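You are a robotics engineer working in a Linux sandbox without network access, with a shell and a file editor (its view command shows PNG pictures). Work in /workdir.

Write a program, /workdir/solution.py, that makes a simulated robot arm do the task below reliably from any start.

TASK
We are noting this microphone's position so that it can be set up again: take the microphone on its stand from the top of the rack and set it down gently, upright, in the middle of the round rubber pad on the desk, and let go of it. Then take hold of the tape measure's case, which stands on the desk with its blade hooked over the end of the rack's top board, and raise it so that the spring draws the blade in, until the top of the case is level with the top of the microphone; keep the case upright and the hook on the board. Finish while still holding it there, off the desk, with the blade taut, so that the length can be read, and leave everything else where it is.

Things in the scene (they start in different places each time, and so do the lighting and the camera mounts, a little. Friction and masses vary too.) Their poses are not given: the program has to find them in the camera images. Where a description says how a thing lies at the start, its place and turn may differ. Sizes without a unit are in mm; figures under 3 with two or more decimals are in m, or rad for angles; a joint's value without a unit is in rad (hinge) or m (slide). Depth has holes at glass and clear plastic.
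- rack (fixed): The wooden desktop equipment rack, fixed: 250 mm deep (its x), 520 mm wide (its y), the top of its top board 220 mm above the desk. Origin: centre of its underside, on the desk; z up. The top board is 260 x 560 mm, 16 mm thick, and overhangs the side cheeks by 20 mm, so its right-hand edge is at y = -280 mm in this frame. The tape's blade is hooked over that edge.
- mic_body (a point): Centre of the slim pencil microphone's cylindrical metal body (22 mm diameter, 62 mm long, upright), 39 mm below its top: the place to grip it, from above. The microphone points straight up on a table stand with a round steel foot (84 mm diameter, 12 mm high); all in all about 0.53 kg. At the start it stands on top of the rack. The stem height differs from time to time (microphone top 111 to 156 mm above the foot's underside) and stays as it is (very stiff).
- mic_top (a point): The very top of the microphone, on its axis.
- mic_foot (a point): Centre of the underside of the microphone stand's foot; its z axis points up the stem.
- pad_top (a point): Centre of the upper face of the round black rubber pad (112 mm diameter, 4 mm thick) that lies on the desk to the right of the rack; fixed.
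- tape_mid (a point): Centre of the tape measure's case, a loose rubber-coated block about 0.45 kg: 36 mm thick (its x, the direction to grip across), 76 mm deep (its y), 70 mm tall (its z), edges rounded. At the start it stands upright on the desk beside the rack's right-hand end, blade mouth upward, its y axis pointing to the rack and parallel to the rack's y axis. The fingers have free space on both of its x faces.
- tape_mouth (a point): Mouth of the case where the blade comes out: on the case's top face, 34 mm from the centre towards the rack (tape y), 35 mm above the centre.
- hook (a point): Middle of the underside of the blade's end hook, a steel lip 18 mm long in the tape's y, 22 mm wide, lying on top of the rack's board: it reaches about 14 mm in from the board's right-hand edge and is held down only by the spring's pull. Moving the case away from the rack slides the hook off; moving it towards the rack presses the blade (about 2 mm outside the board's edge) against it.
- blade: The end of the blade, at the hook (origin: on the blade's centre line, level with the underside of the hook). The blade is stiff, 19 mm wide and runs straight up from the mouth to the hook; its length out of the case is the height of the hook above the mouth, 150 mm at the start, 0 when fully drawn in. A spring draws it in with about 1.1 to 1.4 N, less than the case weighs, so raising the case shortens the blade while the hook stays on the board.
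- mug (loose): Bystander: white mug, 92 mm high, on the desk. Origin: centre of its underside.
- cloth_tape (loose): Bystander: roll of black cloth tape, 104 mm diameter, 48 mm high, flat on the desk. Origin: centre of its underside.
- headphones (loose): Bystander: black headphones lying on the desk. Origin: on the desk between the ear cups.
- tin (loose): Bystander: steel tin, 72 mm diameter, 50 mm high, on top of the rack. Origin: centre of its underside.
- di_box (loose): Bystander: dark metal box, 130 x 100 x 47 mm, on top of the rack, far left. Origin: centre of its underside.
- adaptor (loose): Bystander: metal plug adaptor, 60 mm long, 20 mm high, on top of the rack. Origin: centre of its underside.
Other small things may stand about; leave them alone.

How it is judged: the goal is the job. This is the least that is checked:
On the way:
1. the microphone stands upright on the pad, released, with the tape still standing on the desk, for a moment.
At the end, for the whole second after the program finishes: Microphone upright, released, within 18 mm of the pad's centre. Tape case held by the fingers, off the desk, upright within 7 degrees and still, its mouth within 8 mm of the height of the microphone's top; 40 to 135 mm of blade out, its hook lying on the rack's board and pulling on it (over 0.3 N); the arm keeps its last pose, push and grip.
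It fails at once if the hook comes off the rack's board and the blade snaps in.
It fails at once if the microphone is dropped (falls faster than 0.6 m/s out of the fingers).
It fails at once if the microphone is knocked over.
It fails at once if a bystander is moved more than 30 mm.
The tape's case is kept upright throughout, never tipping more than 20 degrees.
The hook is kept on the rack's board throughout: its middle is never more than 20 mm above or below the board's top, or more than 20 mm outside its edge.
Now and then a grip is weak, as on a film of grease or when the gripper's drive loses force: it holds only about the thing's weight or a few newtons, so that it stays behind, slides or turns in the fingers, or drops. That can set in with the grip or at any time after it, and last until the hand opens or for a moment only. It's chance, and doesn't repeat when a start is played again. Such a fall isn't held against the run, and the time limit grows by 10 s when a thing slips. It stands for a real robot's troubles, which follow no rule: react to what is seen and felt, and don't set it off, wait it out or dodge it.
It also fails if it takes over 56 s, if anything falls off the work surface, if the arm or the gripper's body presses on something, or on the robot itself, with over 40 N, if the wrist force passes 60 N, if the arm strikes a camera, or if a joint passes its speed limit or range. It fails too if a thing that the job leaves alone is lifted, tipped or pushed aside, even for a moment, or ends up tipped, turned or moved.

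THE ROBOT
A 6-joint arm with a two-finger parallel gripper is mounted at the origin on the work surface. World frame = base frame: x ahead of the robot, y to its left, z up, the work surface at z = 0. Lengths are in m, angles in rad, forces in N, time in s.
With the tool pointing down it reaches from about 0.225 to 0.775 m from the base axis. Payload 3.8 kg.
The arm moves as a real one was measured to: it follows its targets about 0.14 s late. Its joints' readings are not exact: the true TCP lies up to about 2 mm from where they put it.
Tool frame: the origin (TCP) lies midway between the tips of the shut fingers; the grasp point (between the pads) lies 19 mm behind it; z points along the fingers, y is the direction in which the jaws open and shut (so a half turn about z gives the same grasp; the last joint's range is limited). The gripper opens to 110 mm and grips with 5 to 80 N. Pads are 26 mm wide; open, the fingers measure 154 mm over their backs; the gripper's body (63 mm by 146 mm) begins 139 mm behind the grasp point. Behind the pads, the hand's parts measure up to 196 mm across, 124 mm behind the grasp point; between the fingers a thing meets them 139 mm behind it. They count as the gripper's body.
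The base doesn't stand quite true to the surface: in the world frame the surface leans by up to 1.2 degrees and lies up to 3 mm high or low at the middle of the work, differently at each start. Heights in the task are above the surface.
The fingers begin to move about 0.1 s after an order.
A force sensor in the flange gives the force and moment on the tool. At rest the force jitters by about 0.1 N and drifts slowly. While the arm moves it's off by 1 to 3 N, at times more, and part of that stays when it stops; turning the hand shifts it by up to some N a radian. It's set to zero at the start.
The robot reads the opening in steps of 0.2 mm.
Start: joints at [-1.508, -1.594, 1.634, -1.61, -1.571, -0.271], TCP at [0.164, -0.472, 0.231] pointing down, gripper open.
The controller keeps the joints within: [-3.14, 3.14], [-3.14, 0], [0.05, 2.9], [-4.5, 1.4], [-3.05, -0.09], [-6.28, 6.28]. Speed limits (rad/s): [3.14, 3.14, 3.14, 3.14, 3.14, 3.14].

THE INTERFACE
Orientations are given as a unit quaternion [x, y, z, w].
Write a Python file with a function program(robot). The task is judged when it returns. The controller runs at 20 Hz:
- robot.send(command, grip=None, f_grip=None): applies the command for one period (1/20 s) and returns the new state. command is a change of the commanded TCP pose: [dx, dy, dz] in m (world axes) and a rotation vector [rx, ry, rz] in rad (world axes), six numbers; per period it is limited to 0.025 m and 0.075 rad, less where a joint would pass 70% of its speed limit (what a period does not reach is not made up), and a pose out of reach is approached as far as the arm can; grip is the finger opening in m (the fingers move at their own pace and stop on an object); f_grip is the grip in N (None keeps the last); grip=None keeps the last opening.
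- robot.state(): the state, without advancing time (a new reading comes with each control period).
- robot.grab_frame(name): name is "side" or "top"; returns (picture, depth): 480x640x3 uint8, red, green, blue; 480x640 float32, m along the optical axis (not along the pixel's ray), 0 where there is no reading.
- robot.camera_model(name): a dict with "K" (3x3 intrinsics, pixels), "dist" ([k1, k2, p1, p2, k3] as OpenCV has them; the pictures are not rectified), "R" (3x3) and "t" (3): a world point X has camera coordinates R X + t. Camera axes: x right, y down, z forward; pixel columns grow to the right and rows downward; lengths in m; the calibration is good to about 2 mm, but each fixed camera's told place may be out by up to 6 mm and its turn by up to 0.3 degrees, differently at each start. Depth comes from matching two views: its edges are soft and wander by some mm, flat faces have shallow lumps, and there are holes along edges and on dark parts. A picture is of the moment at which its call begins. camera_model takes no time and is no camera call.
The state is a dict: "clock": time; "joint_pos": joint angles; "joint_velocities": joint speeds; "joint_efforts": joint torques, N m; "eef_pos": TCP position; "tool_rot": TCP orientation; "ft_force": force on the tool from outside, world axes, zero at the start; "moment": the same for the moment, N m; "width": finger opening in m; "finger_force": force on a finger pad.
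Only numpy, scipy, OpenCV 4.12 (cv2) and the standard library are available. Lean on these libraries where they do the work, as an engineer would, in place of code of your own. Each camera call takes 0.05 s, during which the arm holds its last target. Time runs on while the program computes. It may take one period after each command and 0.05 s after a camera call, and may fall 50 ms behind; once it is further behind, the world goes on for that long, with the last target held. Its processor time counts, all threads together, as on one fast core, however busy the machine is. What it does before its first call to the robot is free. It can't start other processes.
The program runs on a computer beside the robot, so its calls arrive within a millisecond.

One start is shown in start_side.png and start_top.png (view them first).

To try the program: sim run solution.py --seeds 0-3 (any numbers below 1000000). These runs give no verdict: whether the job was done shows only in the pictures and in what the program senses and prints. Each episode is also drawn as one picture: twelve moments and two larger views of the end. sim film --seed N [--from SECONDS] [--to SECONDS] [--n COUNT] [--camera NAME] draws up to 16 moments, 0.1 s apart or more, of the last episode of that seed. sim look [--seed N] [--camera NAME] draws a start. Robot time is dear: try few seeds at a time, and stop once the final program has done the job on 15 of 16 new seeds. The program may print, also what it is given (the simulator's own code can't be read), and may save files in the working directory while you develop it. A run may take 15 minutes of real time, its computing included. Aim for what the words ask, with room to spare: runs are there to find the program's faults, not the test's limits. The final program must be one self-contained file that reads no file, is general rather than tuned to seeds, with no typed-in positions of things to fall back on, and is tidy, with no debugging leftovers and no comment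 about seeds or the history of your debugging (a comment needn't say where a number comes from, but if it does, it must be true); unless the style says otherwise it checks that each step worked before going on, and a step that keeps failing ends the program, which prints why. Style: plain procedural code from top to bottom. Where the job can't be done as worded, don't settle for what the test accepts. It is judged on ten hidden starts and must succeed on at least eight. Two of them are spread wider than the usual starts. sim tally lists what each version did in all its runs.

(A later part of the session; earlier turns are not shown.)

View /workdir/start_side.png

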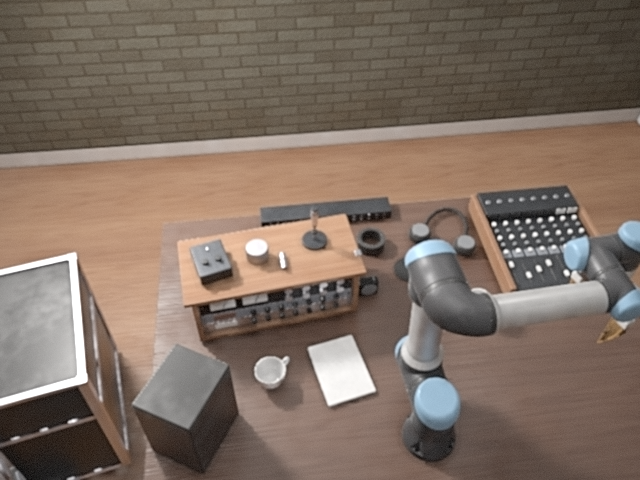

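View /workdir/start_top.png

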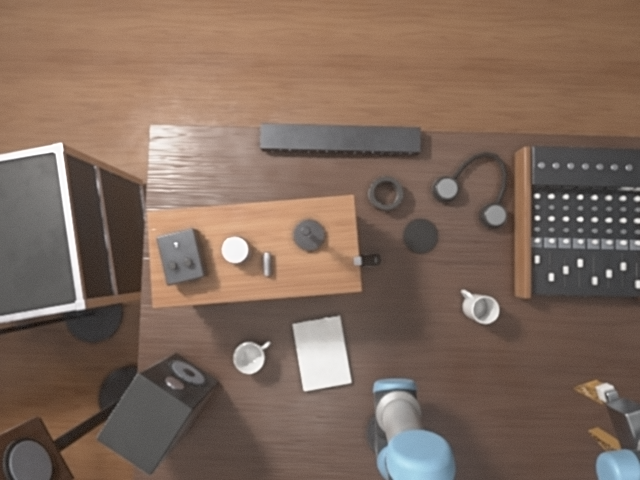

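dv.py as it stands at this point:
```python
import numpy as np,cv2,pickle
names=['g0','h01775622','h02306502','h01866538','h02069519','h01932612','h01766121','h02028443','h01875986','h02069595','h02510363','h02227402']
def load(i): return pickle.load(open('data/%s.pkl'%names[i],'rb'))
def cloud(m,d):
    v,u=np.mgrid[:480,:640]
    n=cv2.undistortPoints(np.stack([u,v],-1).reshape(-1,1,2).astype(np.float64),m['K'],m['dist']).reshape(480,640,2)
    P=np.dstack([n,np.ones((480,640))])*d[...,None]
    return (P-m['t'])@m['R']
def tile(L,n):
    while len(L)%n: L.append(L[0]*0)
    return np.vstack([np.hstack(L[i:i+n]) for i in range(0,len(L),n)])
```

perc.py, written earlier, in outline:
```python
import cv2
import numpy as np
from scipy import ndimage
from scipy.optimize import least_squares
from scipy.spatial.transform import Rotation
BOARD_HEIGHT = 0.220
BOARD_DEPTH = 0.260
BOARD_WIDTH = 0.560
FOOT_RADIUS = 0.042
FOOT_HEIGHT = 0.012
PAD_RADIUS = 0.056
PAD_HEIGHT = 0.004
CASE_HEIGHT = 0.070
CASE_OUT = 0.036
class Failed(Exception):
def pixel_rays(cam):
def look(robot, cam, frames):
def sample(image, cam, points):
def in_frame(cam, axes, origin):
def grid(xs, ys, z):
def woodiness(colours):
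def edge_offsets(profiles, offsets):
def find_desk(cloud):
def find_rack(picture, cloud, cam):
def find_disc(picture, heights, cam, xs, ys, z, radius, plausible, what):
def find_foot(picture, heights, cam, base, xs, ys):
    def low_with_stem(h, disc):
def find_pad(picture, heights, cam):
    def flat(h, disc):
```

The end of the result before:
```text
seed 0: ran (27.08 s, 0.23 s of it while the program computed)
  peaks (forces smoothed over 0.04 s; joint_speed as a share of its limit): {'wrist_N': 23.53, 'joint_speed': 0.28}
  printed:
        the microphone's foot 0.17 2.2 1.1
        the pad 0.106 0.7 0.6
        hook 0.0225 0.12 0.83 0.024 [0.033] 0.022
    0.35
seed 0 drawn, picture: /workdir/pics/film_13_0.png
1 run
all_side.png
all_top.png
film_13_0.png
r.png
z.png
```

```bash
cd /workdir; cat > t3.py <<'E'
from dv import tile
from perc import *
import pickle
np.set_printoptions(precision=2,suppress=True,linewidth=200)
d=pickle.load(open('data/ex1.pkl','rb'));ax,o=d['ax'],d['o']
L=[];M=[]
for s,top,side in d['shots']:
    im=np.mean([t[0] for t in top],0).astype(np.uint8)[...,::-1]
    L.append(cv2.resize(im[200:340,310:450],None,fx=4,fy=4,interpolation=cv2.INTER_CUBIC))
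    M.append(side[0][80:400,200:520,::-1])
cv2.imwrite('pics/r.png',tile(L,3));cv2.imwrite('pics/z.png',cv2.resize(tile(M,3),None,fx=1.6,fy=1.6))
for i,(t,p,s) in enumerate(d['log']):
    if t!='go' or i%6==0: print(t,round(s['clock'],2),(p-o)@ax*1e3,(s['eef_pos']-o)@ax*1e3,s['ft_force']@ax,s['moment'],s['width'],round(s['finger_force'],1))
E
python3 t3.py
```

View /workdir/pics/film_13_0.png

View /workdir/pics/r.png

View /workdir/pics/z.png

```text
go 0.4 [-241.97 -644.68  226.4 ] [-242.14 -645.07  226.35] [0.05 0.07 0.11] [-0.01  0.    0.01] 0.110532 0.0
go 0.7 [-234.08 -626.53  228.6 ] [-238.57 -636.8   227.29] [-1.01 -0.67 -0.28] [-0.09  0.05  0.  ] 0.06115500000000001 0.0
go 1.0 [-216.12 -585.19  233.6 ] [-224.73 -605.24  231.14] [-0.34 -0.37 -0.59] [-0.13  0.04  0.  ] 0.05994700000000001 0.0
go 1.3 [-190.37 -525.92  240.76] [-202.02 -553.48  237.43] [-0.76 -0.56  0.04] [-0.21  0.02  0.01] 0.05994700000000001 0.0
go 1.6 [-159.1  -453.96  249.46] [-172.79 -486.72  245.52] [0.28 0.6  0.2 ] [-0.33 -0.02 -0.01] 0.05994700000000001 0.0
go 1.9 [-124.61 -374.57  259.06] [-139.38 -410.22  254.75] [ 1.14 -0.61  0.76] [-0.48 -0.02  0.01] 0.05994700000000001 0.0
go 2.2 [ -89.16 -292.99  268.93] [-104.11 -329.23  264.54] [-0.19 -0.4   0.98] [-0.59 -0.01  0.  ] 0.05994700000000001 0.0
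go 2.5 [ -55.05 -214.47  278.42] [ -69.28 -248.95  274.25] [ 1.08 -0.5   1.19] [-0.74 -0.01 -0.01] 0.05994700000000001 0.0
go 2.8 [ -24.54 -144.26  286.91] [ -37.12 -174.61  283.24] [ 2.48 -0.72  0.71] [-0.89 -0.01 -0.02] 0.05994700000000001 0.0
go 3.1 [  0.07 -87.62 293.76] [  -9.88 -111.43  290.88] [2.53 0.13 2.19] [-0.96  0.01 -0.02] 0.05994700000000001 0.0
go 3.4 [ 16.51 -49.78 298.33] [ 10.2  -64.7  296.52] [ 1.68 -0.89  2.29] [-1.02  0.05 -0.03] 0.05994700000000001 0.0
go 3.7 [ 22.5 -36.  300. ] [ 20.87 -39.74 299.53] [ 2.34 -0.66  1.97] [-1.06  0.05 -0.04] 0.05994700000000001 0.0
go 4.0 [ 22.5 -36.  300. ] [ 22.47 -36.05 299.98] [ 1.67 -0.95  1.97] [-1.12  0.09 -0.03] 0.05994700000000001 0.0
go 4.5 [ 22.5 -36.  300. ] [ 22.49 -35.95 300.05] [ 2.34 -0.53  2.58] [-1.05  0.07 -0.03] 0.05994700000000001 0.0
go 4.8 [ 22.5 -36.  300. ] [ 21.75 -35.54 299.41] [ 2.21 -1.24  2.68] [-1.48  0.12 -0.03] 0.05994700000000001 0.0
go 5.1 [ 22.5 -36.  300. ] [ 22.42 -36.22 299.6 ] [ 2.   -1.99  3.19] [-1.87  0.19 -0.04] 0.05994700000000001 0.0
go 5.4 [ 22.5 -36.  300. ] [ 22.52 -36.02 299.98] [ 1.98 -1.52  3.58] [-1.81  0.19 -0.03] 0.05994700000000001 0.0
go 5.9 [ 22.5 -36.  300. ] [ 22.51 -36.   300.  ] [ 2.12 -1.72  3.87] [-1.82  0.19 -0.04] 0.014949 0.0
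go 6.2 [ 22.5 -36.  300. ] [ 22.5 -36.  300. ] [ 2.19 -1.68  3.89] [-1.81  0.19 -0.04] 0.00045300000000000006 0.0
go 6.5 [ 22.5 -36.  300. ] [ 22.5  -35.99 300.  ] [ 2.32 -1.49  3.82] [-1.81  0.19 -0.04] 0.00045300000000000006 0.0
go 7.0 [ 22.5 -36.  300. ] [ 22.49 -36.06 299.88] [ 1.95 -1.75  3.23] [-1.89  0.2  -0.03] 0.00045300000000000006 0.0
go 7.3 [ 22.5 -36.  300. ] [ 22.07 -36.01 299.38] [ 2.43 -2.25  2.6 ] [-1.64  0.14 -0.04] 0.00045300000000000006 0.0
go 7.6 [ 22.5 -36.  300. ] [ 21.59 -35.91 299.04] [ 2.56 -0.96  1.67] [-0.99  0.03 -0.03] 0.00045300000000000006 0.0
go 7.9 [ 22.5 -36.  300. ] [ 21.94 -35.91 299.43] [2.24 0.23 0.69] [-0.29 -0.05 -0.01] 0.00045300000000000006 0.0
go 8.2 [ 22.5 -36.  300. ] [ 22.41 -35.74 299.93] [ 2.31 -0.72 -0.06] [-0.05 -0.08  0.  ] 0.00045300000000000006 0.0
go 8.5 [ 22.5 -36.  300. ] [ 22.5  -35.99 299.99] [ 2.3  -0.86  0.11] [-0.07 -0.07  0.01] 0.00045300000000000006 0.0
go 9.0 [  3.23 -24.69 289.72] [ 16.24 -32.29 296.53] [ 3.03 -1.72  0.85] [-0.17 -0.2   0.  ] 0.00045300000000000006 0.0
go 9.3 [-46.96   4.75 262.95] [-23.93  -8.48 275.24] [ 2.48 -1.11 -0.31] [-0.08 -0.1   0.  ] 0.00045300000000000006 0.0
go 9.6 [-86.52  27.96 241.85] [-72.05  19.7  249.67] [ 2.77 -1.04  0.5 ] [0.   0.01 0.  ] 0.00045300000000000006 0.0
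top 9.75 [-90.  30. 240.] [-85.92  27.67 242.3 ] [ 1.47 -0.84 -0.45] [0.04 0.06 0.01] 0.00045300000000000006 0.0
top 9.8 [-90.  30. 240.] [-87.94  28.83 241.22] [ 2.07 -0.18 -0.16] [ 0.    0.01 -0.  ] 0.00045300000000000006 0.0
top 9.85 [-90.  30. 240.] [-88.97  29.44 240.69] [ 2.55 -0.36  0.42] [-0.02 -0.03 -0.01] 0.00045300000000000006 0.0
top 9.9 [-90.  30. 240.] [-89.51  29.74 240.35] [ 2.09 -0.57  0.19] [-0.05 -0.05 -0.  ] 0.00045300000000000006 0.0
top 9.95 [-90.  30. 240.] [-89.77  29.88 240.18] [ 2.47 -0.87  0.6 ] [-0.06 -0.07 -0.  ] 0.00045300000000000006 0.0
top 10.0 [-90.  30. 240.] [-89.88  29.94 240.09] [ 2.52 -1.17  0.33] [-0.07 -0.06  0.01] 0.00045300000000000006 0.0
top 10.05 [-90.  30. 240.] [-89.95  29.98 240.05] [ 2.23 -1.1   0.18] [-0.06 -0.06 -0.  ] 0.00045300000000000006 0.0
top 10.1 [-90.    30.   239.25] [-89.97  29.99 240.01] [ 2.31 -1.1   0.62] [-0.06 -0.07  0.01] 0.00045300000000000006 0.0
top 10.15 [-90.   30.  238.5] [-89.96  30.01 239.84] [ 2.61 -0.74  0.45] [-0.06 -0.08 -0.  ] 0.00045300000000000006 0.0
top 10.2 [-90.    30.   237.75] [-89.96  30.01 239.41] [ 2.33 -1.03  0.15] [-0.07 -0.08  0.01] 0.00045300000000000006 0.0
top 10.25 [-90.  30. 237.] [-89.97  30.01 238.83] [ 2.12 -0.93  0.44] [-0.07 -0.08 -0.  ] 0.00045300000000000006 0.0
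top 10.3 [-90.    30.   236.25] [-89.98  30.01 238.16] [ 2.68 -1.07  0.46] [-0.07 -0.09  0.  ] 0.00045300000000000006 0.0
top 10.35 [-90.   30.  235.5] [-89.99  30.   237.44] [ 2.4  -1.09  0.17] [-0.06 -0.07  0.  ] 0.00045300000000000006 0.0
top 10.4 [-90.    30.   234.75] [-90.    30.01 236.72] [ 2.24 -0.39  0.22] [-0.05 -0.07  0.  ] 0.00045300000000000006 0.0
top 10.45 [-90.  30. 234.] [-89.99  30.   235.97] [ 2.26 -0.2  -0.13] [-0.05 -0.08 -0.  ] 0.00045300000000000006 0.0
top 10.5 [-90.    30.   233.25] [-90.    30.   235.23] [ 2.34 -0.33  0.41] [-0.06 -0.08  0.  ] 0.00045300000000000006 0.0
top 10.55 [-90.   30.  232.5] [-89.99  30.   234.48] [ 2.35 -0.42  0.31] [-0.05 -0.07 -0.01] 0.00045300000000000006 0.0
top 10.6 [-90.    30.   231.75] [-90.    30.   233.73] [ 2.75 -0.57  0.64] [-0.06 -0.07 -0.  ] 0.00045300000000000006 0.0
top 10.65 [-90.  30. 231.] [-89.99  30.   232.98] [ 2.7  -0.74  0.58] [-0.07 -0.08  0.  ] 0.00045300000000000006 0.0
top 10.7 [-90.    30.   230.25] [-90.    30.   232.23] [ 2.82 -0.53  0.51] [-0.05 -0.08 -0.01] 0.00045300000000000006 0.0
top 10.75 [-90.   30.  229.5] [-90.    30.   231.48] [ 1.85 -0.64  0.45] [-0.05 -0.06 -0.  ] 0.00045300000000000006 0.0
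top 10.8 [-90.    30.   228.75] [-90.    30.01 230.73] [ 2.1  -0.75  0.26] [-0.05 -0.07 -0.  ] 0.00045300000000000006 0.0
top 10.85 [-90.  30. 228.] [-90.    30.01 229.98] [ 2.09 -0.53  0.29] [-0.05 -0.07  0.  ] 0.00045300000000000006 0.0
top 10.9 [-90.    30.   227.25] [-90.    30.   229.24] [ 2.5  -0.39  0.39] [-0.05 -0.08 -0.  ] 0.00045300000000000006 0.0
top 10.95 [-90.   30.  226.5] [-90.    30.   228.48] [ 2.51 -0.57 -0.09] [-0.05 -0.08  0.  ] 0.00045300000000000006 0.0
top 11.0 [-90.    30.   225.75] [-89.99  30.01 227.74] [ 2.73 -0.44 -0.44] [-0.06 -0.08 -0.01] 0.00045300000000000006 0.0
top 11.05 [-90.  30. 225.] [-89.99  30.   226.98] [ 2.6  -0.57  0.08] [-0.05 -0.07  0.  ] 0.00045300000000000006 0.0
top 11.1 [-90.    30.   224.25] [-89.99  30.   226.24] [ 2.24 -1.24 -0.04] [-0.07 -0.06  0.  ] 0.00045300000000000006 0.0
top 11.15 [-90.   30.  223.5] [-90.    30.01 225.49] [ 1.99 -0.74 -0.34] [-0.07 -0.06  0.  ] 0.00045300000000000006 0.0
top 11.2 [-90.    30.   222.75] [-90.    30.   224.73] [ 2.06 -0.51 -0.2 ] [-0.06 -0.07 -0.  ] 0.00045300000000000006 0.0
top 11.25 [-90.  30. 222.] [-90.    30.   223.99] [ 2.05 -0.8   0.  ] [-0.06 -0.07  0.01] 0.00045300000000000006 0.0
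top 11.3 [-90.    30.   221.25] [-89.99  30.   223.24] [ 1.89 -0.84  0.23] [-0.06 -0.06 -0.01] 0.00045300000000000006 0.0
top 11.35 [-90.   30.  220.5] [-89.99  30.   222.48] [ 1.79 -0.52 -0.05] [-0.05 -0.06 -0.  ] 0.00045300000000000006 0.0
top 11.4 [-90.    30.   219.75] [-89.99  30.   221.74] [ 2.08 -0.74  0.4 ] [-0.06 -0.07  0.01] 0.00045300000000000006 0.0
top 11.45 [-90.  30. 219.] [-90.    30.01 220.98] [ 2.18 -0.62 -0.15] [-0.06 -0.08  0.  ] 0.00045300000000000006 0.0
top 11.5 [-90.    30.   218.25] [-90.    30.   220.23] [ 2.11 -0.49 -0.35] [-0.06 -0.07 -0.01] 0.00045300000000000006 0.0
top 11.55 [-90.   30.  217.5] [-89.99  30.   219.49] [ 2.51 -0.15  0.23] [-0.05 -0.07 -0.01] 0.00045300000000000006 0.0
top 11.6 [-90.    30.   216.75] [-90.    30.   218.73] [ 2.03 -0.55  0.39] [-0.05 -0.06  0.  ] 0.00045300000000000006 0.0
top 11.65 [-90.  30. 216.] [-90.    30.   217.98] [ 2.29 -0.41  0.66] [-0.05 -0.07  0.  ] 0.00045300000000000006 0.0
top 11.7 [-90.    30.   215.25] [-89.99  30.   217.24] [ 2.4  -0.79  0.03] [-0.06 -0.08 -0.  ] 0.00045300000000000006 0.0
top 11.75 [-90.   30.  214.5] [-90.    30.   216.48] [ 2.62 -1.13  0.32] [-0.07 -0.07  0.  ] 0.00045300000000000006 0.0
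top 11.8 [-90.    30.   213.75] [-89.99  30.   215.73] [ 2.81 -0.39  0.28] [-0.05 -0.08 -0.  ] 0.00045300000000000006 0.0
top 11.85 [-90.  30. 213.] [-89.99  30.   214.98] [ 2.33 -0.92  0.18] [-0.07 -0.08  0.01] 0.00045300000000000006 0.0
top 11.9 [-90.    30.   212.25] [-90.    30.   214.23] [ 3.01 -0.72 -0.04] [-0.06 -0.09 -0.  ] 0.00045300000000000006 0.0
top 11.95 [-90.   30.  211.5] [-89.99  30.01 213.48] [ 3.08 -0.64 -0.18] [-0.06 -0.09 -0.  ] 0.00045300000000000006 0.0
top 12.0 [-90.    30.   210.75] [-90.    30.   212.73] [ 2.52 -0.81 -0.02] [-0.06 -0.08 -0.  ] 0.00045300000000000006 0.0
top 12.05 [-90.  30. 210.] [-90.    30.   211.98] [ 2.07 -0.7  -0.22] [-0.06 -0.07  0.  ] 0.00045300000000000006 0.0
top 12.1 [-90.    30.   209.25] [-90.    30.   211.24] [ 2.28 -0.83  0.06] [-0.06 -0.08 -0.  ] 0.00045300000000000006 0.0
top 12.15 [-90.   30.  208.5] [-89.9   30.02 210.62] [ 1.22 -1.04  7.64] [-0.13  0.45 -0.  ] 0.00045300000000000006 3.8
top 12.2 [-90.   30.  208.5] [-89.79  30.05 210.23] [-1.4  -1.6  14.69] [-0.27  1.27  0.01] 0.00045300000000000006 7.3
top 12.25 [-90.   30.  208.5] [-89.73  30.07 210.  ] [-3.24 -1.85 19.24] [-0.37  1.85  0.02] 0.00045300000000000006 9.5
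top 12.3 [-90.   30.  208.5] [-89.69  30.08 209.91] [-4.46 -2.11 20.94] [-0.43  2.12  0.02] 0.00045300000000000006 10.5
top 12.35 [-90.   30.  208.5] [-89.68  30.09 209.87] [-4.48 -2.35 21.96] [-0.45  2.25  0.02] 0.00045300000000000006 10.9
top 12.4 [-90.   30.  208.5] [-89.67  30.09 209.86] [-4.98 -2.35 22.62] [-0.46  2.31  0.02] 0.00045300000000000006 11.1
top 12.45 [-90.   30.  208.5] [-89.67  30.09 209.85] [-5.   -2.54 22.71] [-0.48  2.33  0.02] 0.00045300000000000006 11.2
top 12.5 [-90.   30.  208.5] [-89.66  30.09 209.84] [-4.56 -2.43 22.87] [-0.47  2.31  0.02] 0.00045300000000000006 11.2
top 12.55 [-90.   30.  208.5] [-89.66  30.09 209.84] [-4.75 -2.48 22.83] [-0.47  2.32  0.02] 0.00045300000000000006 11.2
go 12.6 [-90.    30.   209.58] [-89.66  30.09 209.85] [-4.3  -2.4  22.51] [-0.46  2.28  0.01] 0.00045300000000000006 11.1
go 12.9 [-90.    30.   236.02] [-90.    30.   223.94] [ 2.17 -0.59 -0.56] [-0.06 -0.08 -0.  ] 0.00045300000000000006 0.0
go 13.2 [-90.    15.33 240.  ] [-89.93  26.3  239.48] [2.29 0.37 0.28] [ 0.09 -0.09 -0.  ] 0.00045300000000000006 0.0
go 13.5 [-90.   -26.21 240.  ] [-89.85  -8.86 240.02] [ 2.23 -0.16 -0.03] [-0.08 -0.08 -0.01] 0.00045300000000000006 0.0
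go 13.8 [-90.  -35.  231.7] [-89.87 -33.81 238.67] [ 2.15 -1.05  1.13] [-0.1  -0.06 -0.01] 0.00045300000000000006 0.0
go 14.1 [-90. -35. 208.] [-90.01 -34.97 215.39] [ 2.01 -0.41  0.49] [-0.05 -0.07  0.  ] 0.00045300000000000006 0.0
right 14.15 [-90. -35. 208.] [-90.09 -34.98 212.14] [ 2.08  0.03 -0.65] [-0.06 -0.07 -0.  ] 0.00045300000000000006 0.0
right 14.2 [-90. -35. 208.] [-90.13 -34.99 210.1 ] [ 2.28 -0.57 -0.53] [-0.07 -0.06  0.  ] 0.00045300000000000006 0.0
right 14.25 [-90. -35. 208.] [-90.07 -34.99 209.08] [ 2.21 -0.52  0.1 ] [-0.05 -0.07  0.  ] 0.00045300000000000006 0.0
right 14.3 [-90. -35. 208.] [-90.06 -35.   208.51] [ 2.23 -0.46  0.09] [-0.06 -0.06  0.01] 0.00045300000000000006 0.0
right 14.35 [-90. -35. 208.] [-90.03 -35.   208.25] [ 2.29 -0.75  0.18] [-0.06 -0.07  0.  ] 0.00045300000000000006 0.0
right 14.4 [-90. -35. 208.] [-90.02 -35.   208.12] [ 2.51 -0.84  0.02] [-0.06 -0.07 -0.  ] 0.00045300000000000006 0.0
right 14.45 [-90. -35. 208.] [-90.01 -35.   208.06] [ 2.12 -0.91  0.26] [-0.06 -0.07 -0.  ] 0.00045300000000000006 0.0
right 14.5 [-90.   -34.25 208.  ] [-90.   -34.99 208.03] [ 2.21 -0.72  0.27] [-0.08 -0.07 -0.01] 0.00045300000000000006 0.0
right 14.55 [-90.  -33.5 208. ] [-90.   -34.81 208.01] [ 2.04 -1.    0.23] [-0.09 -0.07 -0.  ] 0.00045300000000000006 0.0
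right 14.6 [-90.   -32.75 208.  ] [-90.   -34.39 208.  ] [ 2.35 -0.7   0.17] [-0.08 -0.07  0.01] 0.00045300000000000006 0.0
right 14.65 [-90. -32. 208.] [-89.99 -33.82 208.01] [ 2.31 -0.95 -0.23] [-0.08 -0.08  0.  ] 0.00045300000000000006 0.0
right 14.7 [-90.   -31.25 208.  ] [-89.99 -33.15 208.  ] [ 2.41 -0.85 -0.04] [-0.06 -0.08 -0.  ] 0.00045300000000000006 0.0
right 14.75 [-90.  -30.5 208. ] [-90.   -32.44 208.  ] [ 2.13 -1.03 -0.1 ] [-0.07 -0.07  0.  ] 0.00045300000000000006 0.0
right 14.8 [-90.   -29.75 208.  ] [-89.99 -31.72 208.  ] [ 2.34 -1.01 -0.01] [-0.07 -0.08 -0.  ] 0.00045300000000000006 0.0
right 14.85 [-90. -29. 208.] [-90.   -30.98 208.  ] [ 2.32 -1.1  -0.02] [-0.07 -0.08 -0.  ] 0.00045300000000000006 0.0
right 14.9 [-90.   -28.25 208.  ] [-89.99 -30.23 208.  ] [ 2.21 -1.16 -0.06] [-0.07 -0.09  0.01] 0.00045300000000000006 0.0
right 14.95 [-90.  -27.5 208. ] [-90.   -29.48 207.99] [ 2.18 -0.84 -0.27] [-0.06 -0.08  0.  ] 0.00045300000000000006 0.0
right 15.0 [-90.   -26.75 208.  ] [-90.   -28.73 208.  ] [ 2.01 -0.92 -0.27] [-0.06 -0.08 -0.  ] 0.00045300000000000006 0.0
right 15.05 [-90. -26. 208.] [-90.   -27.98 208.  ] [ 2.24 -1.24  0.46] [-0.08 -0.06  0.  ] 0.00045300000000000006 0.0
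right 15.1 [-90.   -25.25 208.  ] [-90.   -27.24 207.99] [ 2.23 -0.54  0.31] [-0.06 -0.07  0.  ] 0.00045300000000000006 0.0
right 15.15 [-90.  -24.5 208. ] [-89.99 -26.49 207.99] [ 1.46 -1.01 -0.11] [-0.07 -0.06  0.  ] 0.00045300000000000006 0.0
right 15.2 [-90.   -23.75 208.  ] [-90.   -25.74 207.99] [ 2.11 -1.34  0.27] [-0.07 -0.07 -0.  ] 0.00045300000000000006 0.0
right 15.25 [-90. -23. 208.] [-90.   -24.99 208.  ] [ 2.39 -0.8   0.2 ] [-0.07 -0.07 -0.  ] 0.00045300000000000006 0.0
right 15.3 [-90.   -22.25 208.  ] [-89.99 -24.24 208.  ] [ 2.53 -1.2  -0.17] [-0.08 -0.08  0.01] 0.00045300000000000006 0.0
right 15.35 [-90.  -21.5 208. ] [-90.   -23.49 208.  ] [ 2.4  -1.27 -0.18] [-0.07 -0.08 -0.  ] 0.00045300000000000006 0.0
right 15.4 [-90.   -20.75 208.  ] [-89.99 -22.74 208.  ] [ 2.16 -1.05 -0.23] [-0.07 -0.07  0.  ] 0.00045300000000000006 0.0
right 15.45 [-90. -20. 208.] [-89.99 -21.99 208.  ] [ 2.43 -0.56 -0.07] [-0.07 -0.08 -0.01] 0.00045300000000000006 0.0
right 15.5 [-90.   -19.25 208.  ] [-89.99 -21.24 208.  ] [ 2.29 -1.27 -0.08] [-0.07 -0.06  0.01] 0.00045300000000000006 0.0
right 15.55 [-90.  -18.5 208. ] [-89.99 -20.48 208.  ] [ 2.22 -1.57 -0.51] [-0.08 -0.07  0.  ] 0.00045300000000000006 0.0
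right 15.6 [-90.   -17.75 208.  ] [-90.   -19.73 208.  ] [ 2.57 -1.5   0.08] [-0.07 -0.08 -0.  ] 0.00045300000000000006 0.0
right 15.65 [-90. -17. 208.] [-89.99 -18.99 208.  ] [ 3.09 -1.13 -0.35] [-0.06 -0.1   0.  ] 0.00045300000000000006 0.0
right 15.7 [-90.   -16.25 208.  ] [-90.   -18.24 208.  ] [ 2.56 -0.53  0.19] [-0.05 -0.08 -0.01] 0.00045300000000000006 0.0
right 15.75 [-90.  -15.5 208. ] [-90.   -17.49 208.  ] [ 2.86 -0.91 -0.27] [-0.07 -0.08  0.  ] 0.00045300000000000006 0.0
right 15.8 [-90.   -14.75 208.  ] [-89.99 -16.73 208.  ] [ 2.21 -0.59 -0.43] [-0.06 -0.07 -0.  ] 0.00045300000000000006 0.0
right 15.85 [-90. -14. 208.] [-90.   -15.99 207.99] [ 1.89 -0.79  0.1 ] [-0.07 -0.05  0.01] 0.00045300000000000006 0.0
right 15.9 [-90.   -13.25 208.  ] [-89.99 -15.24 208.  ] [ 2.24 -0.67 -0.22] [-0.05 -0.06 -0.  ] 0.00045300000000000006 0.0
right 15.95 [-90.  -12.5 208. ] [-90.   -14.48 207.99] [ 2.25 -0.33 -0.05] [-0.05 -0.08 -0.  ] 0.00045300000000000006 0.0
right 16.0 [-90.   -11.75 208.  ] [-90.   -13.74 208.  ] [ 2.34 -0.67  0.12] [-0.06 -0.07  0.  ] 0.00045300000000000006 0.0
right 16.05 [-90. -11. 208.] [-90.   -13.12 207.99] [ 2.04 -3.3  -0.01] [-0.85  0.03  0.01] 0.00045300000000000006 1.2
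right 16.1 [-90.   -10.25 208.  ] [-89.98 -12.59 207.98] [ 2.56 -4.94  0.3 ] [-1.51  0.12  0.  ] 0.00045300000000000006 2.2
right 16.15 [-90.   -10.25 208.  ] [-89.97 -12.09 207.97] [ 2.09 -7.17 -0.12] [-2.17  0.22  0.01] 0.00045300000000000006 3.2
right 16.2 [-90.   -10.25 208.  ] [-89.96 -11.73 207.95] [ 2.25 -8.73 -0.02] [-2.64  0.28  0.01] 0.00045300000000000006 3.9
right 16.25 [-90.   -10.25 208.  ] [-89.95 -11.53 207.95] [ 2.18 -9.41  0.32] [-2.91  0.33  0.01] 0.00045300000000000006 4.3
right 16.3 [-90.   -10.25 208.  ] [-89.95 -11.44 207.94] [ 2.19 -9.94  0.23] [-3.04  0.36  0.02] 0.00045300000000000006 4.4
right 16.35 [-90.   -10.25 208.  ] [-89.94 -11.39 207.94] [ 1.84 -9.88  0.56] [-3.1   0.38  0.02] 0.00045300000000000006 4.5
right 16.4 [-90.   -10.25 208.  ] [-89.94 -11.37 207.94] [  1.63 -10.21   0.37] [-3.12  0.39  0.02] 0.00045300000000000006 4.6
right 16.45 [-90.   -10.25 208.  ] [-89.94 -11.35 207.94] [  1.81 -10.06   0.29] [-3.14  0.39  0.02] 0.00045300000000000006 4.6
right 16.5 [-90.   -10.25 208.  ] [-89.94 -11.35 207.94] [  1.89 -10.     0.25] [-3.14  0.39  0.02] 0.00045300000000000006 4.6
go 16.8 [-90.   -31.13 208.  ] [-89.97 -20.47 207.99] [ 2.62 -0.04  0.05] [-0.02 -0.08 -0.01] 0.00045300000000000006 0.0
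go 17.1 [-90.   -35.   221.34] [-90.1  -34.52 211.49] [ 2.74 -0.42 -0.94] [-0.09 -0.08  0.  ] 0.00045300000000000006 0.0
go 17.4 [-90.84 -34.27 240.  ] [-89.84 -34.96 235.86] [ 1.92 -0.98  0.39] [-0.09 -0.09  0.01] 0.00045300000000000006 0.0
go 17.7 [-120.51   -8.56  240.  ] [-104.72  -22.12  239.84] [ 2.44 -1.02 -0.06] [-0.13 -0.16 -0.  ] 0.00045300000000000006 0.0
go 18.0 [-158.08   24.    240.  ] [-142.99   11.26  240.04] [ 1.69  0.15 -0.17] [-0.   -0.03 -0.01] 0.00045300000000000006 0.0
go 18.3 [-165.    30.   231.7] [-163.97   29.23  238.69] [ 3.07 -0.82  0.88] [-0.02 -0.04 -0.  ] 0.00045300000000000006 0.0
go 18.6 [-165.   30.  208.] [-164.99   29.99  215.4 ] [ 1.62 -0.5  -0.5 ] [-0.07 -0.08 -0.  ] 0.00045300000000000006 0.0
front 18.65 [-165.   30.  208.] [-165.08   29.98  212.15] [ 2.07 -0.18 -0.98] [-0.05 -0.07 -0.  ] 0.00045300000000000006 0.0
front 18.7 [-165.   30.  208.] [-165.12   29.97  210.11] [ 2.55 -0.87 -0.67] [-0.07 -0.07 -0.  ] 0.00045300000000000006 0.0
front 18.75 [-165.   30.  208.] [-165.07   29.98  209.08] [ 2.11 -0.75 -0.36] [-0.06 -0.06 -0.  ] 0.00045300000000000006 0.0
front 18.8 [-165.   30.  208.] [-165.06   29.99  208.52] [ 2.18 -0.42 -0.39] [-0.05 -0.07 -0.01] 0.00045300000000000006 0.0
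front 18.85 [-165.   30.  208.] [-165.03   29.99  208.25] [ 2.38 -0.71  0.13] [-0.06 -0.07 -0.  ] 0.00045300000000000006 0.0
front 18.9 [-165.   30.  208.] [-165.02   30.    208.12] [ 2.57 -0.79 -0.11] [-0.06 -0.08 -0.01] 0.00045300000000000006 0.0
front 18.95 [-165.   30.  208.] [-165.01   30.    208.06] [ 2.67 -0.74 -0.02] [-0.06 -0.08  0.  ] 0.00045300000000000006 0.0
front 19.0 [-164.25   30.    208.  ] [-164.99   30.    208.02] [ 2.35 -1.24  0.19] [-0.07 -0.06  0.  ] 0.00045300000000000006 0.0
front 19.05 [-163.5   30.   208. ] [-164.79   29.97  208.02] [ 2.88 -1.01  0.13] [-0.08 -0.07  0.  ] 0.00045300000000000006 0.0
front 19.1 [-162.75   30.    208.  ] [-164.38   30.    208.02] [ 2.6  -0.62  0.24] [-0.06 -0.06 -0.  ] 0.00045300000000000006 0.0
front 19.15 [-162.   30.  208.] [-163.81   30.    208.01] [ 2.62 -0.7   0.04] [-0.07 -0.07 -0.  ] 0.00045300000000000006 0.0
front 19.2 [-161.25   30.    208.  ] [-163.14   30.    207.98] [ 2.1  -0.51  0.18] [-0.05 -0.06 -0.01] 0.00045300000000000006 0.0
front 19.25 [-160.5   30.   208. ] [-162.44   30.    207.98] [ 2.02 -0.29  0.17] [-0.05 -0.07 -0.01] 0.00045300000000000006 0.0
front 19.3 [-159.75   30.    208.  ] [-161.71   30.    208.  ] [ 1.57 -0.61 -0.11] [-0.06 -0.06  0.  ] 0.00045300000000000006 0.0
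front 19.35 [-159.   30.  208.] [-160.98   30.01  207.99] [ 1.76 -0.89 -0.56] [-0.06 -0.06  0.  ] 0.00045300000000000006 0.0
front 19.4 [-158.25   30.    208.  ] [-160.23   30.    208.  ] [ 1.76 -1.17 -0.41] [-0.06 -0.07  0.  ] 0.00045300000000000006 0.0
front 19.45 [-157.5   30.   208. ] [-159.48   30.    208.  ] [ 1.89 -0.48  0.12] [-0.06 -0.08 -0.  ] 0.00045300000000000006 0.0
front 19.5 [-156.75   30.    208.  ] [-158.74   30.    208.  ] [ 2.07 -0.41  0.04] [-0.05 -0.07  0.  ] 0.00045300000000000006 0.0
front 19.55 [-156.   30.  208.] [-157.99   30.    207.99] [ 2.23 -0.39 -0.2 ] [-0.04 -0.08 -0.  ] 0.00045300000000000006 0.0
front 19.6 [-155.25   30.    208.  ] [-157.23   30.    208.  ] [ 2.47 -0.08  0.03] [-0.05 -0.08 -0.01] 0.00045300000000000006 0.0
front 19.65 [-154.5   30.   208. ] [-156.49   30.    207.99] [ 2.03 -0.17  0.43] [-0.04 -0.07 -0.  ] 0.00045300000000000006 0.0
front 19.7 [-153.75   30.    208.  ] [-155.74   30.01  208.  ] [ 2.14 -0.7  -0.17] [-0.06 -0.06 -0.  ] 0.00045300000000000006 0.0
front 19.75 [-153.   30.  208.] [-154.98   30.    208.  ] [ 1.84 -0.65 -0.  ] [-0.05 -0.06 -0.  ] 0.00045300000000000006 0.0
front 19.8 [-152.25   30.    208.  ] [-154.23   30.    208.  ] [ 2.02 -0.2   0.08] [-0.06 -0.07  0.  ] 0.00045300000000000006 0.0
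front 19.85 [-151.5   30.   208. ] [-153.49   30.01  207.99] [ 1.78 -0.78 -0.28] [-0.05 -0.06  0.01] 0.00045300000000000006 0.0
front 19.9 [-150.75   30.    208.  ] [-152.74   30.    207.99] [ 1.66 -0.62 -0.04] [-0.06 -0.06  0.  ] 0.00045300000000000006 0.0
front 19.95 [-150.   30.  208.] [-151.98   30.    208.  ] [ 1.74 -0.88  0.21] [-0.06 -0.05 -0.  ] 0.00045300000000000006 0.0
front 20.0 [-149.25   30.    208.  ] [-151.23   30.    208.  ] [ 2.09 -0.28  0.08] [-0.05 -0.06 -0.01] 0.00045300000000000006 0.0
front 20.05 [-148.5   30.   208. ] [-150.49   30.    207.99] [ 1.79 -0.47 -0.22] [-0.04 -0.06 -0.01] 0.00045300000000000006 0.0
front 20.1 [-147.75   30.    208.  ] [-149.74   30.    208.  ] [ 1.97 -0.58  0.1 ] [-0.05 -0.06 -0.  ] 0.00045300000000000006 0.0
front 20.15 [-147.   30.  208.] [-148.99   30.    208.  ] [ 2.37 -0.73  0.21] [-0.05 -0.07 -0.  ] 0.00045300000000000006 0.0
front 20.2 [-146.25   30.    208.  ] [-148.23   30.    208.  ] [ 2.23 -0.72  0.12] [-0.05 -0.07 -0.01] 0.00045300000000000006 0.0
front 20.25 [-145.5   30.   208. ] [-147.49   30.    208.  ] [ 1.96 -0.62 -0.29] [-0.06 -0.07 -0.  ] 0.00045300000000000006 0.0
front 20.3 [-144.75   30.    208.  ] [-146.74   30.    208.  ] [ 1.96 -0.62  0.24] [-0.05 -0.06 -0.  ] 0.00045300000000000006 0.0
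front 20.35 [-144.   30.  208.] [-145.99   30.    208.  ] [ 1.96 -0.88 -0.08] [-0.07 -0.06  0.  ] 0.00045300000000000006 0.0
front 20.4 [-143.25   30.    208.  ] [-145.23   30.    208.  ] [ 1.95 -0.9   0.11] [-0.06 -0.07  0.  ] 0.00045300000000000006 0.0
front 20.45 [-142.5   30.   208. ] [-144.49   30.    208.  ] [ 2.26 -0.58 -0.23] [-0.06 -0.08  0.  ] 0.00045300000000000006 0.0
front 20.5 [-141.75   30.    208.  ] [-143.73   30.    208.  ] [ 2.5  -0.68 -0.27] [-0.06 -0.07  0.  ] 0.00045300000000000006 0.0
front 20.55 [-141.   30.  208.] [-142.99   30.    208.  ] [ 2.32 -0.79 -0.32] [-0.06 -0.08 -0.  ] 0.00045300000000000006 0.0
front 20.6 [-140.25   30.    208.  ] [-142.24   30.    208.  ] [ 2.5  -0.52  0.05] [-0.05 -0.07 -0.  ] 0.00045300000000000006 0.0
front 20.65 [-139.5   30.   208. ] [-141.48   30.    208.  ] [ 2.42 -0.54 -0.22] [-0.06 -0.08  0.  ] 0.00045300000000000006 0.0
front 20.7 [-138.75   30.    208.  ] [-140.74   30.    208.  ] [ 2.26 -0.38 -0.37] [-0.05 -0.07  0.  ] 0.00045300000000000006 0.0
front 20.75 [-138.   30.  208.] [-139.99   30.    208.  ] [ 1.95 -0.55  0.29] [-0.05 -0.06  0.  ] 0.00045300000000000006 0.0
front 20.8 [-137.25   30.    208.  ] [-139.24   30.    208.  ] [ 1.93 -0.69  0.09] [-0.06 -0.06  0.  ] 0.00045300000000000006 0.0
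front 20.85 [-136.5   30.   208. ] [-138.48   30.01  208.  ] [ 1.94 -0.92  0.41] [-0.06 -0.06  0.  ] 0.00045300000000000006 0.0
front 20.9 [-135.75   30.    208.  ] [-137.74   30.    208.01] [ 1.87 -0.69 -0.43] [-0.05 -0.06  0.01] 0.00045300000000000006 0.0
front 20.95 [-135.   30.  208.] [-136.99   30.    208.01] [ 1.88 -0.37 -0.1 ] [-0.05 -0.07  0.  ] 0.00045300000000000006 0.0
front 21.0 [-134.25   30.    208.  ] [-136.24   30.    208.02] [ 1.7  -0.67  0.19] [-0.05 -0.06 -0.01] 0.00045300000000000006 0.0
front 21.05 [-133.5   30.   208. ] [-135.49   30.    208.01] [ 1.76 -0.74  0.03] [-0.06 -0.06 -0.  ] 0.00045300000000000006 0.0
front 21.1 [-132.75   30.    208.  ] [-134.74   30.01  208.  ] [ 1.97 -0.45  0.23] [-0.06 -0.07 -0.01] 0.00045300000000000006 0.0
front 21.15 [-132.   30.  208.] [-133.99   30.    208.  ] [ 2.25 -0.39  0.03] [-0.06 -0.07 -0.  ] 0.00045300000000000006 0.0
front 21.2 [-131.25   30.    208.  ] [-133.24   30.01  208.  ] [ 1.84 -0.39  0.42] [-0.05 -0.06 -0.  ] 0.00045300000000000006 0.0
front 21.25 [-130.5   30.   208. ] [-132.59   30.01  207.96] [-0.75 -0.68  0.52] [0.04 0.95 0.01] 0.00045300000000000006 1.4
front 21.3 [-129.75   30.    208.  ] [-132.25   30.01  207.82] [-5.67 -0.28  1.94] [0.13 2.42 0.02] 0.00045300000000000006 3.7
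front 21.35 [-129.75   30.    208.  ] [-131.96   30.02  207.71] [-10.16  -1.38   4.67] [0.17 4.01 0.03] 0.00045300000000000006 6.3
front 21.4 [-129.75   30.    208.  ] [-131.78   30.03  207.63] [-13.15  -1.24   6.77] [0.19 5.11 0.04] 0.00045300000000000006 8.2
front 21.45 [-129.75   30.    208.  ] [-131.7    30.04  207.6 ] [-14.72  -1.6    7.46] [0.18 5.68 0.04] 0.00045300000000000006 9.2
front 21.5 [-129.75   30.    208.  ] [-131.66   30.05  207.59] [-15.85  -1.68   7.53] [0.16 5.94 0.03] 0.00045300000000000006 9.6
front 21.55 [-129.75   30.    208.  ] [-131.64   30.05  207.58] [-16.51  -1.52   7.72] [0.16 6.06 0.04] 0.00045300000000000006 9.8
front 21.6 [-129.75   30.    208.  ] [-131.63   30.05  207.59] [-15.99  -1.97   7.95] [0.15 6.12 0.04] 0.00045300000000000006 9.9
front 21.65 [-129.75   30.    208.  ] [-131.63   30.05  207.59] [-16.27  -1.51   7.77] [0.15 6.15 0.04] 0.00045300000000000006 9.9
front 21.7 [-129.75   30.    208.  ] [-131.63   30.05  207.58] [-16.52  -1.95   7.56] [0.15 6.16 0.05] 0.00045300000000000006 9.9
go 21.9 [-142.16   30.    208.  ] [-133.46   30.05  207.92] [ 3.35 -0.5   0.47] [-0.08 -0.29 -0.  ] 0.00045300000000000006 0.0
go 22.2 [-165.   30.  208.] [-158.04   30.04  208.05] [ 1.73 -0.27 -0.52] [-0.04  0.03  0.01] 0.00045300000000000006 0.0
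go 22.5 [-165.     30.    231.86] [-164.94   29.99  218.49] [ 2.42 -0.56 -0.65] [-0.06 -0.08 -0.01] 0.00045300000000000006 0.0
go 22.8 [-163.97   29.5   250.11] [-164.81   30.05  246.05] [2.14 0.26 0.28] [-0.01 -0.07 -0.  ] 0.00045300000000000006 0.0
go 23.1 [-123.47   10.06  254.43] [-145.76   21.12  251.99] [0.54 1.07 0.26] [-0.03  0.08 -0.01] 0.058286000000000004 0.0
go 23.4 [-53.01 -23.75 261.95] [-85.07  -7.55 258.44] [ 2.14 -0.2   1.23] [-0.51  0.   -0.01] 0.05994700000000001 0.0
go 23.7 [  7.46 -52.78 268.4 ] [-16.54 -40.72 265.78] [ 1.81 -0.9   1.66] [-0.98 -0.04 -0.07] 0.05994700000000001 0.0
go 24.0 [ 22.5  -59.62 265.41] [ 20.07 -58.94 269.17] [ 2.47 -1.8   2.51] [-1.19 -0.02 -0.08] 0.05994700000000001 0.0
go 24.3 [ 22.5  -55.13 211.54] [ 22.86 -57.53 239.26] [ 2.55 -0.92  2.86] [-1.07  0.09 -0.03] 0.05994700000000001 0.0
go 24.6 [ 22.5  -48.89 136.67] [ 23.04 -51.74 169.04] [ 2.18 -0.84  2.9 ] [-1.12  0.08 -0.03] 0.05994700000000001 0.0
go 24.9 [ 22.5  -45.1   91.19] [ 22.57 -46.39 106.05] [ 2.34 -0.68  1.54] [-1.18  0.08 -0.03] 0.05994700000000001 0.0
go 25.2 [ 22.5 -45.   90. ] [ 22.44 -45.02  90.3 ] [ 2.24 -0.68  2.1 ] [-1.12  0.08 -0.03] 0.05994700000000001 0.0
```

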